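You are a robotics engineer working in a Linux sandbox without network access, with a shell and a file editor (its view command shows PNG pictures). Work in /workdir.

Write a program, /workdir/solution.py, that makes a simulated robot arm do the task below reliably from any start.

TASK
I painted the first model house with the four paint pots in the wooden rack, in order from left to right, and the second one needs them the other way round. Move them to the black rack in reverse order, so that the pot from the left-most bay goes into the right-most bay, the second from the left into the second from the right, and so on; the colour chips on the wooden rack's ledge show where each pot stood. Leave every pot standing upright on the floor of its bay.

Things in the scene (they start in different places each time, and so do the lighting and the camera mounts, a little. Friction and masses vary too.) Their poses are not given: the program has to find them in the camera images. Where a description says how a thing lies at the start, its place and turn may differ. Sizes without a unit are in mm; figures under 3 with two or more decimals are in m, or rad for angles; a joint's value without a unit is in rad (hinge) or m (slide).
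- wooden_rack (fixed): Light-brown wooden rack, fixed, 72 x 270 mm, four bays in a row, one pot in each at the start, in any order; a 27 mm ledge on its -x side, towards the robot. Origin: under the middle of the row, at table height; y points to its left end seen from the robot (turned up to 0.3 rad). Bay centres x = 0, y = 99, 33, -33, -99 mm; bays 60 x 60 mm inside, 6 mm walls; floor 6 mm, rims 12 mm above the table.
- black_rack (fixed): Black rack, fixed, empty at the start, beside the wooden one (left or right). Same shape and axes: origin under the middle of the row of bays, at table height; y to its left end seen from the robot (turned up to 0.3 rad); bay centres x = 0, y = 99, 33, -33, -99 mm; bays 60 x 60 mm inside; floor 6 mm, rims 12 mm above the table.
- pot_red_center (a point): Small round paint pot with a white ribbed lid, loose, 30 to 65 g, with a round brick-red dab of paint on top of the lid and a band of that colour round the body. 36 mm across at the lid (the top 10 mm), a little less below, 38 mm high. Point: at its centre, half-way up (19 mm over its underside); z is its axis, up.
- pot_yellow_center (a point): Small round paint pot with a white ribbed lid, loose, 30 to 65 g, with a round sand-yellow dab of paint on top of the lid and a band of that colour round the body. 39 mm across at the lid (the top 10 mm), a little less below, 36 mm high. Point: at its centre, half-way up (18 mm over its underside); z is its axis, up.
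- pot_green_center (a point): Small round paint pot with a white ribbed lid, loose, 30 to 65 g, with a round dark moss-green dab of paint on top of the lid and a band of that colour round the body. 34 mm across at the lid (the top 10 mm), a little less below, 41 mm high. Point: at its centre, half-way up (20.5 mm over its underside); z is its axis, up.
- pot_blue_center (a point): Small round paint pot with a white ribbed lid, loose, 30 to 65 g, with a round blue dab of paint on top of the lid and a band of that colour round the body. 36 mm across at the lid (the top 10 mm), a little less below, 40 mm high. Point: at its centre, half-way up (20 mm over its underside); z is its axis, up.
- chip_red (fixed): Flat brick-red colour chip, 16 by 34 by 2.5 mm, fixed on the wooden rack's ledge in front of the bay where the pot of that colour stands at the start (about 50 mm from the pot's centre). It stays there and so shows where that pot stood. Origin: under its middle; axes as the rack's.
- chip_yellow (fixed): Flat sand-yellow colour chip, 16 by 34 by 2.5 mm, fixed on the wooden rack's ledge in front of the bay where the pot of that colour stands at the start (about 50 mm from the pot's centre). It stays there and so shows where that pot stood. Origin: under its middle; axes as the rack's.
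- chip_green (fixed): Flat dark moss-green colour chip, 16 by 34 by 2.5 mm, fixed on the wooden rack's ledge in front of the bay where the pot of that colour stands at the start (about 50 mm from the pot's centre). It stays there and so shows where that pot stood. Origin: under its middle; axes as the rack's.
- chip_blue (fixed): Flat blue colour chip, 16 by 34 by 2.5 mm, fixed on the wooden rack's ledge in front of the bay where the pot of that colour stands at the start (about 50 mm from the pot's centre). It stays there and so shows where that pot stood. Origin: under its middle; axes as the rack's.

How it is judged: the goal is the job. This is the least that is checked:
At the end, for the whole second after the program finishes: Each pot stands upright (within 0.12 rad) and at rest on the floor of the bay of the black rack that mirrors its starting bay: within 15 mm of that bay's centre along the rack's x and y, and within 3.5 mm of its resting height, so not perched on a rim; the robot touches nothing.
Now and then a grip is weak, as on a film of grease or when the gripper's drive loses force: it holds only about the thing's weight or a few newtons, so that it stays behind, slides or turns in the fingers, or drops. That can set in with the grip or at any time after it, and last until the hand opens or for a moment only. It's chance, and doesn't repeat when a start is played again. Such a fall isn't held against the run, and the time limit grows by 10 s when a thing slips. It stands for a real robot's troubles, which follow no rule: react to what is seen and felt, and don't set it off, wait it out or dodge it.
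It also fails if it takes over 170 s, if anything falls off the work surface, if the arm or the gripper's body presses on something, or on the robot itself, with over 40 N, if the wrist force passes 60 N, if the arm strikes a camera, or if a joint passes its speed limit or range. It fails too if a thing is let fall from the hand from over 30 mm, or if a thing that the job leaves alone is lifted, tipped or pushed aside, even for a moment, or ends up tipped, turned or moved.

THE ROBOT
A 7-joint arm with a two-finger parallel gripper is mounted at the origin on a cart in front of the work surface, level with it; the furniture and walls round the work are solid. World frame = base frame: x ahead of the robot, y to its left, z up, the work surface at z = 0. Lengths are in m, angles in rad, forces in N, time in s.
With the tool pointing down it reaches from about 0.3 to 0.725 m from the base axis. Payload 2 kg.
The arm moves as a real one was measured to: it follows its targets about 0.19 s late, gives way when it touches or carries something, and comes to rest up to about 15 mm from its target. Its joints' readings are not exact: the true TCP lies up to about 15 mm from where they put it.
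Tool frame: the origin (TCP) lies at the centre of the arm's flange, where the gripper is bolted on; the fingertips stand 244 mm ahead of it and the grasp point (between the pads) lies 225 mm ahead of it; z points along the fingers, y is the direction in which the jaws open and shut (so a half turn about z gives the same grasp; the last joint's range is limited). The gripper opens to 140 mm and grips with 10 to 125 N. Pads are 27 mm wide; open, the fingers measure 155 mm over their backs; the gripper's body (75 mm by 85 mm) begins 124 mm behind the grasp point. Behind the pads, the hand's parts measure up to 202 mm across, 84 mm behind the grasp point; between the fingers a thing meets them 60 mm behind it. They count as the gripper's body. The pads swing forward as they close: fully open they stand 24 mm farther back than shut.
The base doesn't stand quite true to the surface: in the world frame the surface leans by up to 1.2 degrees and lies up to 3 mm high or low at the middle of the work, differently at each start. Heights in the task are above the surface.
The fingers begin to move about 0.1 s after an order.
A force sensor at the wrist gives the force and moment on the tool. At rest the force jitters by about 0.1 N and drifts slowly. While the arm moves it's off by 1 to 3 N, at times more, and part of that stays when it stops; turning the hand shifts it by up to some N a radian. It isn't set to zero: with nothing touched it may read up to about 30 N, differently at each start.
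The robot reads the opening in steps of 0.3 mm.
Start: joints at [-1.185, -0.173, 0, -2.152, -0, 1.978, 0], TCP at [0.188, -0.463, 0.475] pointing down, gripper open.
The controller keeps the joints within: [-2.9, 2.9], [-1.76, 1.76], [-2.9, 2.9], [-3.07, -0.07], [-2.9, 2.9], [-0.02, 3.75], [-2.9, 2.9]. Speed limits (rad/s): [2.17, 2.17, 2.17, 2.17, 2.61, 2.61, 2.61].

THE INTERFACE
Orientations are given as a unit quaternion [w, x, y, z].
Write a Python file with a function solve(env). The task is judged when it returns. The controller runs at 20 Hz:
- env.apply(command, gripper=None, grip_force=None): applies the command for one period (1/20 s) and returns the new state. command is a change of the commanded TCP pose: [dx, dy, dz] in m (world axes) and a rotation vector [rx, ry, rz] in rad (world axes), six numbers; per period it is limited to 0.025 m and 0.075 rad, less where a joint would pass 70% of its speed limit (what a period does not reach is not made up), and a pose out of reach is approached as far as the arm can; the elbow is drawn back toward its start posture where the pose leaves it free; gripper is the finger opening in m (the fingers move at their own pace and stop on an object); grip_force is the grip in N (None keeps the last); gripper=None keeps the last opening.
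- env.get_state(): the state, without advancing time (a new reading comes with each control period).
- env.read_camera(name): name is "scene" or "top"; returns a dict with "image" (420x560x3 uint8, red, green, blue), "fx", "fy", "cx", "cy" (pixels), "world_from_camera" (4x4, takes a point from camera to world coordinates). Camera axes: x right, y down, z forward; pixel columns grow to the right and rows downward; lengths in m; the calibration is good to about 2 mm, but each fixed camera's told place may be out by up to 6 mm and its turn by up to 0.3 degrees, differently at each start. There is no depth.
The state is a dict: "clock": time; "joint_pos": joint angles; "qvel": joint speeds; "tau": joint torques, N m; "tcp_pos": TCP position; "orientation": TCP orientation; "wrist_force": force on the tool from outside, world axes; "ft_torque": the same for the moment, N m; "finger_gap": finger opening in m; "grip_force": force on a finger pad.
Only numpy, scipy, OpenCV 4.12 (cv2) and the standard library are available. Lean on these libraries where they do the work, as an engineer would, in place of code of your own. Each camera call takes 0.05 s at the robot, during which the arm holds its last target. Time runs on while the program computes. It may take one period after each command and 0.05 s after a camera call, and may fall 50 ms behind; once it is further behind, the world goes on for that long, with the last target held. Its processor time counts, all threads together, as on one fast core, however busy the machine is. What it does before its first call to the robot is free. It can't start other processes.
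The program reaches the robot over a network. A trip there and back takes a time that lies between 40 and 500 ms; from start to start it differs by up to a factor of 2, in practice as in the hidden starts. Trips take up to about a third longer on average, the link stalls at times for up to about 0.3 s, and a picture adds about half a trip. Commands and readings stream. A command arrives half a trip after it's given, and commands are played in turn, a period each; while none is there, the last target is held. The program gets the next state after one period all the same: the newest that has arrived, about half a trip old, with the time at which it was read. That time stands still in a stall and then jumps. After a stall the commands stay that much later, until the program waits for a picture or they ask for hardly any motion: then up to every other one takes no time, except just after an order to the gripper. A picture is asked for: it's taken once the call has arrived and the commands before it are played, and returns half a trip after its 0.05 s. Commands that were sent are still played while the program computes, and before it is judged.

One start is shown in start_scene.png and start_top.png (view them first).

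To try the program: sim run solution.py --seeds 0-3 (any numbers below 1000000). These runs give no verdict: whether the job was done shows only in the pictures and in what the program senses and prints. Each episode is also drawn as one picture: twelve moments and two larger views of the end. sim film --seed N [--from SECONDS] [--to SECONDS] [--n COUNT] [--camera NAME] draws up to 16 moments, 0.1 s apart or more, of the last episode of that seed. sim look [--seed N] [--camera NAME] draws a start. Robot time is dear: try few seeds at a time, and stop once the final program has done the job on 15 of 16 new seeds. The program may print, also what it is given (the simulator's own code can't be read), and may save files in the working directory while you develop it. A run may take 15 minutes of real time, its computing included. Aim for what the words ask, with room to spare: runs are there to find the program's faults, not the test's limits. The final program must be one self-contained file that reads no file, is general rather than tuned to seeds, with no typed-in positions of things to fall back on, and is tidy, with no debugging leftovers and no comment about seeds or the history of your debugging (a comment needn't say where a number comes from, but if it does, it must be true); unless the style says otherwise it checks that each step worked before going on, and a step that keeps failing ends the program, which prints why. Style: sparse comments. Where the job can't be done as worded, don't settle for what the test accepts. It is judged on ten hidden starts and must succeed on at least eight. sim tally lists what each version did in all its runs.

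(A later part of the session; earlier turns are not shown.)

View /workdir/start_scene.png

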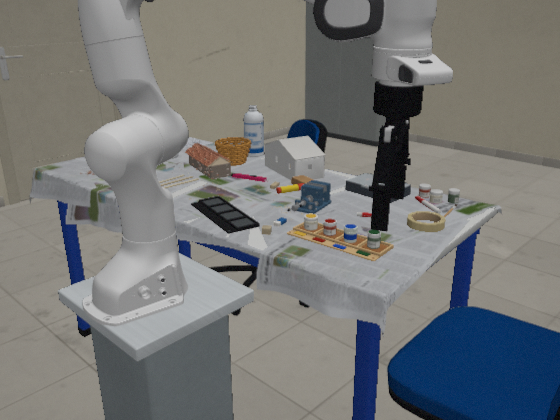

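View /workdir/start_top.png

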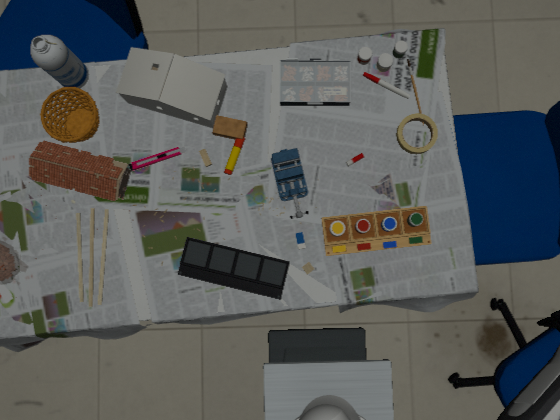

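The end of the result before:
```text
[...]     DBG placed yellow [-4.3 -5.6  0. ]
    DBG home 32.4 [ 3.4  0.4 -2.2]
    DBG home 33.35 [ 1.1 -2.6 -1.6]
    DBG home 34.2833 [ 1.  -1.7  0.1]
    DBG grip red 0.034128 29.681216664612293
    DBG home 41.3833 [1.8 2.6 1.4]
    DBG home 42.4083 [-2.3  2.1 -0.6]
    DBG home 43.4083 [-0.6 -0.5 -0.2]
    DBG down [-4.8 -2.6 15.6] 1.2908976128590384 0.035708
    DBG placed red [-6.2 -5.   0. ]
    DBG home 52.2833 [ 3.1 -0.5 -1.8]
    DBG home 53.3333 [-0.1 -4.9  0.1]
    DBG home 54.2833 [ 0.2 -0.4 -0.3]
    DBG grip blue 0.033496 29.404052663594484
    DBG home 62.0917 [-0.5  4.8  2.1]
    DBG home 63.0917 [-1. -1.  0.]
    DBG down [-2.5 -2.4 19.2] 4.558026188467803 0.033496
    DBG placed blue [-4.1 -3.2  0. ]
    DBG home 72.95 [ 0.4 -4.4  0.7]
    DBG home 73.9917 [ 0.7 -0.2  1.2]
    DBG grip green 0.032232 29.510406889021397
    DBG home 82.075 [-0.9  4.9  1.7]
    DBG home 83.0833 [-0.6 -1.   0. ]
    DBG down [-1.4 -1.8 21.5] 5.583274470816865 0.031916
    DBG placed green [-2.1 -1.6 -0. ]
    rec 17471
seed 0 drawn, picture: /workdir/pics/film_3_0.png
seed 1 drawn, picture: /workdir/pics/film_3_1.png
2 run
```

View /workdir/pics/film_3_0.png

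```bash
cd /workdir; ls dev; sim tally; cat > dev/v2.py <<'E'
import pickle,cv2,numpy as np,sys
from scipy.spatial.transform import Rotation as R
log,pics=pickle.load(open(f'dev/rec_{sys.argv[1]}.pkl','rb'))
T=[p[1]['image'][...,::-1] for p in pics[2:14]]
cv2.imwrite('m.png',np.vstack([np.hstack(T[i*3:i*3+3]) for i in range(4)]))
s=log[0][2];p=s['tcp_pos'].copy();q=R.from_quat(s['orientation'],scalar_first=True)
for i,(c,g,s) in enumerate(log):
    p=p+c[:3];q=R.from_rotvec(c[3:])*q
    r=R.from_quat(s['orientation'],scalar_first=True)
    if i%4==0 and 31<s['clock']<50:print(round(s['clock'],2),np.round((p+q.apply([0,0,.244]))*1e3,1),np.round((s['tcp_pos']+r.apply([0,0,.244]))*1e3,1),np.round(s['wrist_force'],1),round(s['finger_gap'],4),round(s['grip_force'],1),s['joint_pos'][[0,2,4]].round(3))
E
python3 dev/v2.py 17471
```

View /workdir/m.png

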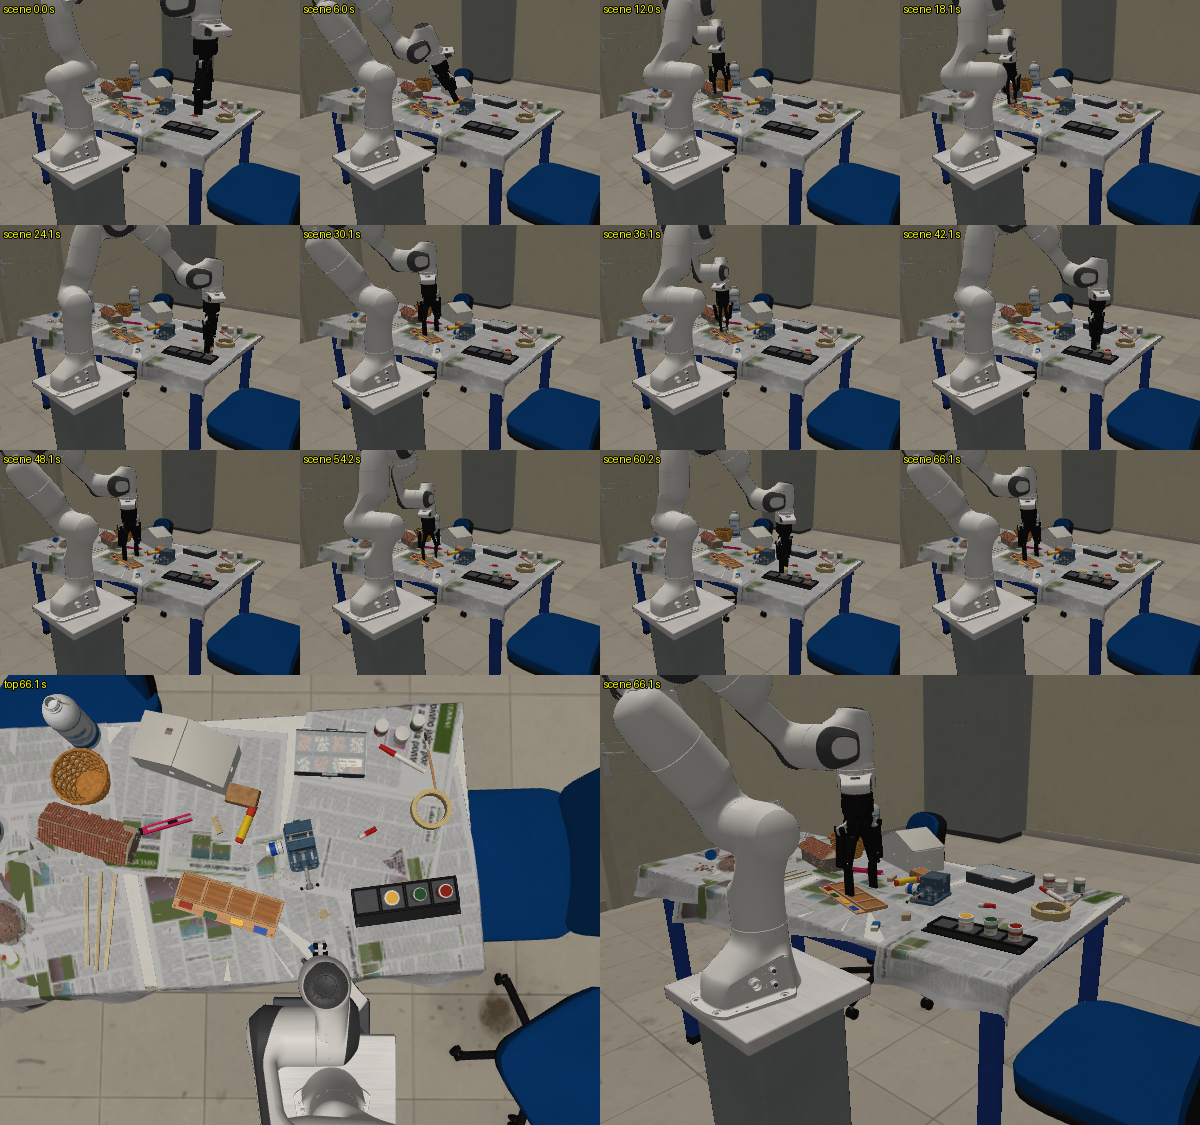

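```text
p1.py
probe.pkl
probe.py
rec_17471.pkl
run.py
t1.py
v.py
wrap.txt
version 1, dev/probe.py: 1 runs, on seeds 0; peak wrist force 2 N, highest fall 0 mm, largest shift of a thing to be left alone 0 mm
version 2, dev/run.py: 2 runs, on seeds 0-1; peak wrist force 6 N, highest fall 8 mm, largest shift of a thing to be left alone 0 mm
The program as it stands hasn't run.
31.15 [ 468.6 -181.9   73.9] [ 459.  -178.7   97.2] [  2.4 -14.1  -6.9] 0.072 0.0 [ 0.033 -0.399 -0.036]
31.35 [ 468.6 -181.9   49.4] [ 463.5 -183.1   92.5] [  2.2 -13.7  -5.7] 0.072 0.0 [ 0.011 -0.38  -0.027]
31.55 [ 468.6 -181.9   32. ] [ 464.2 -181.4   88.3] [  1.8 -13.2  -5.4] 0.072 0.0 [-0.012 -0.354 -0.019]
31.75 [ 468.6 -181.9   27.3] [ 467.  -182.2   72.5] [  1.8 -13.8  -5.3] 0.072 0.0 [-0.037 -0.329 -0.002]
31.93 [ 468.6 -181.9   27.2] [ 466.3 -182.2   49.1] [  1.7 -13.   -6.7] 0.072 0.0 [-0.06  -0.306  0.017]
32.15 [ 468.6 -181.9   27.2] [ 465.3 -182.4   30.8] [  2.  -13.6  -7.1] 0.072 0.0 [-0.084 -0.28   0.029]
32.35 [ 468.6 -181.9   27.2] [ 465.1 -182.4   27.5] [  1.9 -13.3  -5.6] 0.072 0.0 [-0.104 -0.261  0.029]
32.55 [ 471.1 -181.6   25.5] [ 465.4 -182.2   27.3] [  1.7 -13.4  -5.7] 0.072 0.0 [-0.122 -0.243  0.029]
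32.73 [ 472.  -181.5   25. ] [ 465.6 -181.8   27.2] [  1.7 -13.7  -5.7] 0.072 0.0 [-0.138 -0.228  0.029]
32.95 [ 472.  -181.5   25. ] [ 466.  -181.2   27. ] [  1.6 -13.2  -5.4] 0.072 0.0 [-0.154 -0.211  0.029]
33.15 [ 472.  -181.5   25. ] [ 467.2 -180.    27. ] [  1.5 -13.2  -5.8] 0.072 0.0 [-0.168 -0.195  0.029]
33.35 [ 472.  -181.5   25. ] [ 467.4 -179.4   26.8] [  1.7 -13.4  -6. ] 0.072 0.0 [-0.181 -0.181  0.029]
33.55 [ 473.1 -184.1   23.4] [ 467.5 -179.2   26.7] [  1.7 -13.1  -5.9] 0.072 0.0 [-0.194 -0.169  0.029]
33.75 [ 473.1 -184.1   23.4] [ 467.6 -179.    26.6] [  1.6 -13.4  -6.2] 0.072 0.0 [-0.205 -0.158  0.029]
33.95 [ 473.1 -184.1   23.4] [ 467.8 -179.3   26.5] [  1.8 -13.7  -6. ] 0.072 0.0 [-0.216 -0.148  0.029]
34.15 [ 473.1 -184.1   23.4] [ 467.6 -180.4   25.5] [  2.  -13.5  -6.2] 0.072 0.0 [-0.228 -0.139  0.029]
34.91 [ 473.1 -184.1   23.4] [ 467.9 -179.6   25. ] [  1.9 -13.5  -5.8] 0.072 0.0 [-0.257 -0.11   0.029]
35.09 [ 473.1 -184.1   23.4] [ 467.9 -179.6   25. ] [  1.9 -13.5  -5.9] 0.072 0.0 [-0.257 -0.11   0.029]
35.31 [ 473.1 -184.1   23.4] [ 467.9 -179.5   25. ] [  2.  -13.5  -5.9] 0.0679 0.0 [-0.258 -0.109  0.029]
35.51 [ 473.1 -184.1   23.4] [ 468.  -179.3   25. ] [  0.9 -13.7  -5.9] 0.0379 0.0 [-0.262 -0.105  0.029]
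35.71 [ 473.1 -184.1   23.4] [ 468.9 -179.5   25.2] [  1.8 -13.8  -4.1] 0.0341 29.7 [-0.268 -0.099  0.029]
35.91 [ 472.9 -183.9   25.2] [ 468.9 -179.5   25.2] [  1.4 -13.3  -4.7] 0.0341 29.6 [-0.275 -0.093  0.029]
36.1 [ 471.8 -183.4   32.6] [ 469.  -179.5   25.2] [  1.4 -13.3  -4.7] 0.0341 29.6 [-0.28  -0.087  0.029]
36.31 [ 469.2 -182.9   43.8] [ 469.1 -179.4   25.2] [  1.7 -13.4  -5.7] 0.0341 29.6 [-0.286 -0.082  0.029]
36.5 [ 454.6 -186.    51.9] [ 469.6 -179.2   25.5] [  1.8 -13.3  -6.7] 0.0341 29.5 [-0.29  -0.077  0.029]
36.71 [ 421.  -194.2   54.3] [ 473.2 -180.    29.1] [  2.5 -13.7  -6.3] 0.0341 29.5 [-0.294 -0.073  0.029]
36.91 [ 392.7 -188.4   54.4] [ 474.4 -182.5   38.4] [  2.1 -13.8  -6. ] 0.0341 29.5 [-0.3   -0.071  0.026]
37.08 [ 385.7 -155.4   54.1] [ 463.  -188.1   45.2] [  2.6 -13.   -5.8] 0.0341 29.5 [-0.318 -0.071  0.02 ]
37.31 [ 387.1 -111.7   53.8] [ 423.5 -196.3   46.4] [  1.7 -13.4  -7.3] 0.0357 5.8 [-0.356 -0.081  0.009]
37.5 [388.7 -67.7  53.5] [ 397.2 -183.7   47.1] [  1.9 -13.4  -6.2] 0.0357 5.8 [-0.365 -0.074  0.005]
37.7 [390.3 -23.8  53.2] [ 390.1 -146.8   48.6] [  1.1 -13.2  -5.8] 0.0357 5.8 [-0.345 -0.019  0.005]
37.91 [391.9  20.2  52.8] [391.  -99.   49.1] [  2.1 -12.6  -5.7] 0.0357 5.8 [-0.295  0.051  0.008]
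38.11 [393.5  64.1  52.5] [391.6 -54.7  49.2] [ -0.3 -13.   -7.2] 0.0357 5.8 [-0.243  0.112  0.028]
38.3 [395.1 108.1  52.2] [392.5 -13.   49.4] [  1.5 -14.3  -6.2] 0.0357 5.8 [-0.191  0.168  0.05 ]
38.51 [396.7 152.   51.9] [391.8  32.2  49.1] [  2.8 -13.4  -7. ] 0.0357 5.8 [-0.131  0.225  0.069]
38.7 [398.3 196.   51.6] [389.6  71.9  50. ] [  1.6 -13.5  -6. ] 0.0357 5.8 [-0.076  0.275  0.079]
38.91 [400.9 238.   51.3] [390.8 115.3  53.5] [  0.7 -13.4  -7.3] 0.0357 5.8 [-0.017  0.324  0.079]
39.11 [412.2 263.9  51.1] [392.1 160.2  54.6] [  1.6 -12.5  -6.8] 0.0357 5.8 [0.038 0.363 0.079]
39.31 [434.9 268.6  51. ] [393.8 205.5  54.6] [ -0.9 -12.5  -6. ] 0.0357 5.8 [0.094 0.392 0.065]
39.51 [460.5 267.2  50.8] [399.5 244.7  54.5] [  1. -13.  -6.] 0.0357 5.8 [0.149 0.401 0.028]
39.7 [479.6 266.2  47.6] [414.  266.6  54.1] [  0.4 -11.7  -6.5] 0.0357 5.8 [ 0.178  0.391 -0.006]
39.85 [485.7 265.9  40.4] [432.2 268.6  53.6] [ -0.2 -13.2  -6.3] 0.0357 5.8 [ 0.189  0.362 -0.026]
40.11 [485.9 265.9  36.3] [465.9 264.5  52.3] [  0.5 -13.6  -7.3] 0.0357 5.8 [ 0.203  0.31  -0.054]
40.3 [485.9 265.9  35.9] [479.5 265.3  47.6] [  2.1 -13.4  -6.5] 0.0357 5.8 [ 0.215  0.287 -0.063]
40.51 [485.9 265.9  35.9] [482.8 265.7  40.3] [  1.7 -13.3  -7. ] 0.0357 5.8 [ 0.234  0.264 -0.066]
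40.69 [485.9 265.9  35.9] [482.1 265.2  35.6] [  1.2 -13.7  -6.9] 0.0357 5.8 [ 0.252  0.247 -0.066]
40.91 [485.9 265.9  35.9] [482.6 264.7  34.8] [  1.6 -13.2  -6.1] 0.0357 5.8 [ 0.271  0.228 -0.066]
41.11 [485.9 265.9  35.9] [483.4 264.2  34.8] [  1.5 -13.5  -6.4] 0.0357 5.8 [ 0.287  0.212 -0.066]
41.3 [485.9 265.9  35.9] [483.9 263.4  34.7] [  1.7 -13.2  -6. ] 0.0357 5.8 [ 0.301  0.198 -0.066]
41.51 [486.8 267.2  36.6] [484.3 262.7  34.5] [  1.3 -13.5  -6.2] 0.0357 5.8 [ 0.314  0.184 -0.066]
41.71 [487.8 268.5  37.3] [484.7 262.1  34.4] [  1.2 -13.2  -6.3] 0.0357 5.8 [ 0.327  0.172 -0.066]
41.91 [487.8 268.5  37.3] [485.1 261.6  34.3] [  1.  -13.6  -6. ] 0.0357 5.8 [ 0.338  0.16  -0.066]
42.1 [487.8 268.5  37.3] [486.4 262.2  35.2] [  1.  -13.9  -6. ] 0.0357 5.8 [ 0.349  0.15  -0.066]
42.3 [487.8 268.5  37.3] [488.1 263.7  36.6] [  1.6 -13.7  -6.2] 0.0357 5.8 [ 0.36   0.141 -0.065]
42.51 [486.6 269.5  37. ] [488.3 263.6  36.5] [  1.5 -13.4  -6.3] 0.0357 5.8 [ 0.37   0.131 -0.063]
42.7 [485.4 270.6  36.7] [488.2 263.5  36.4] [  1.5 -13.4  -6.5] 0.0357 5.8 [ 0.378  0.123 -0.06 ]
42.91 [485.4 270.6  36.7] [488.2 263.5  36.3] [  1.1 -13.6  -6.5] 0.0357 5.8 [ 0.387  0.114 -0.057]
43.09 [485.4 270.6  36.7] [487.6 264.4  36.2] [  1.1 -13.6  -6.5] 0.0357 5.8 [ 0.394  0.108 -0.055]
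43.3 [485.4 270.6  36.7] [486.5 266.2  36.1] [  1.2 -12.9  -6.4] 0.0357 5.8 [ 0.404  0.102 -0.052]
43.49 [485.4 270.6  36.5] [486.5 266.2  36.1] [  1.3 -13.3  -6.3] 0.0357 5.8 [ 0.41   0.096 -0.051]
43.7 [485.4 270.6  35.1] [486.6 265.9  36. ] [  1.4 -13.6  -6.7] 0.0357 5.8 [ 0.416  0.09  -0.049]
43.9 [485.4 270.6  31.7] [486.5 265.9  35.9] [  1.5 -13.8  -6.8] 0.0357 5.8 [ 0.422  0.084 -0.047]
44.11 [485.4 270.6  27.7] [486.5 265.9  35.9] [  1.5 -13.4  -6.4] 0.0357 5.8 [ 0.427  0.079 -0.045]
44.31 [485.4 270.6  23.7] [486.1 265.7  35.1] [  1.5 -13.3  -6.8] 0.0357 5.8 [ 0.432  0.074 -0.044]
44.5 [485.4 270.6  20.7] [484.9 265.   32.4] [  1.6 -13.   -6.5] 0.0357 5.8 [ 0.436  0.07  -0.043]
44.71 [485.4 270.6  19.7] [482.9 263.9  28.4] [  1.2 -13.6  -7.4] 0.0357 5.8 [ 0.441  0.065 -0.042]
44.91 [485.4 270.6  19.6] [481.3 263.   24.8] [  1.7 -14.   -6.1] 0.0357 5.8 [ 0.444  0.061 -0.041]
45.11 [485.4 270.6  19.6] [481.1 263.1  23. ] [  1.2 -13.8  -5.3] 0.0357 6.0 [ 0.448  0.058 -0.04 ]
45.31 [485.4 270.6  19.6] [481.1 263.2  22.4] [  1.2 -13.9  -5.3] 0.0357 5.8 [ 0.451  0.055 -0.039]
45.51 [485.4 270.6  19.6] [481.1 263.2  22.4] [  1.3 -13.6  -5.3] 0.0357 5.8 [ 0.454  0.052 -0.038]
45.71 [485.4 270.6  19.6] [481.1 263.2  22.4] [  1.6 -13.7  -5.1] 0.0357 5.8 [ 0.457  0.049 -0.037]
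45.91 [485.4 270.6  19.6] [481.3 263.2  22.1] [  1.4 -13.8  -5.9] 0.0502 0.0 [ 0.459  0.047 -0.036]
46.11 [485.4 270.6  19.9] [481.3 263.1  21.5] [  1.2 -13.3  -5.9] 0.0711 0.0 [ 0.461  0.044 -0.035]
46.31 [485.  269.9  26.3] [481.3 263.1  21.5] [  0.8 -13.8  -5.8] 0.072 0.0 [ 0.464  0.042 -0.034]
46.51 [483.9 267.9  45.6] [481.3 263.1  21.5] [  1.1 -13.7  -5.9] 0.072 0.0 [ 0.466  0.04  -0.033]
46.71 [481.2 263.6  70.6] [481.3 263.1  21.5] [  1.2 -13.8  -6.1] 0.072 0.0 [ 0.467  0.038 -0.032]
46.91 [465.5 241.6  89.1] [484.  264.3  23.6] [  0.8 -13.5  -6.7] 0.072 0.0 [ 0.468  0.037 -0.031]
47.09 [430.6 193.8  97.8] [489.5 265.9  34.5] [  2.3 -13.   -6.7] 0.072 0.0 [ 0.468  0.034 -0.03 ]
47.31 [389.5 137.6 103.4] [489.5 262.2  61.2] [  1.5 -12.7  -5.5] 0.072 0.0 [ 0.468  0.03  -0.027]
47.49 [350.1  83.8 108.7] [482.7 247.7  81.9] [  3.2 -12.7  -4.8] 0.072 0.0 [ 0.468  0.013 -0.023]
47.71 [325.6  50.2 112.1] [451.9 199.2  90.9] [  1.4 -11.4  -6.8] 0.072 0.0 [ 0.447 -0.023 -0.023]
47.9 [320.1  42.8 112.8] [412.4 143.7  96.1] [  1.9 -13.6  -5.7] 0.072 0.0 [ 0.405 -0.067 -0.024]
49.27 [325.3  33.6 112.2] [326.1  47.8 110.7] [  1.5 -13.5  -5.9] 0.072 0.0 [ 0.275 -0.149 -0.095]
49.48 [346.9  -4.8 109.8] [326.1  47.8 110.7] [  1.5 -13.8  -6.2] 0.072 0.0 [ 0.275 -0.149 -0.095]
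49.68 [380.  -63.7 106.1] [326.3  46.4 110.7] [  1.3 -13.7  -6.4] 0.072 0.0 [ 0.273 -0.15  -0.098]
49.88 [ 414.2 -124.6  102.3] [330.5  26.5 110.5] [  0.6 -11.   -5.6] 0.072 0.0 [ 0.246 -0.187 -0.124]
```

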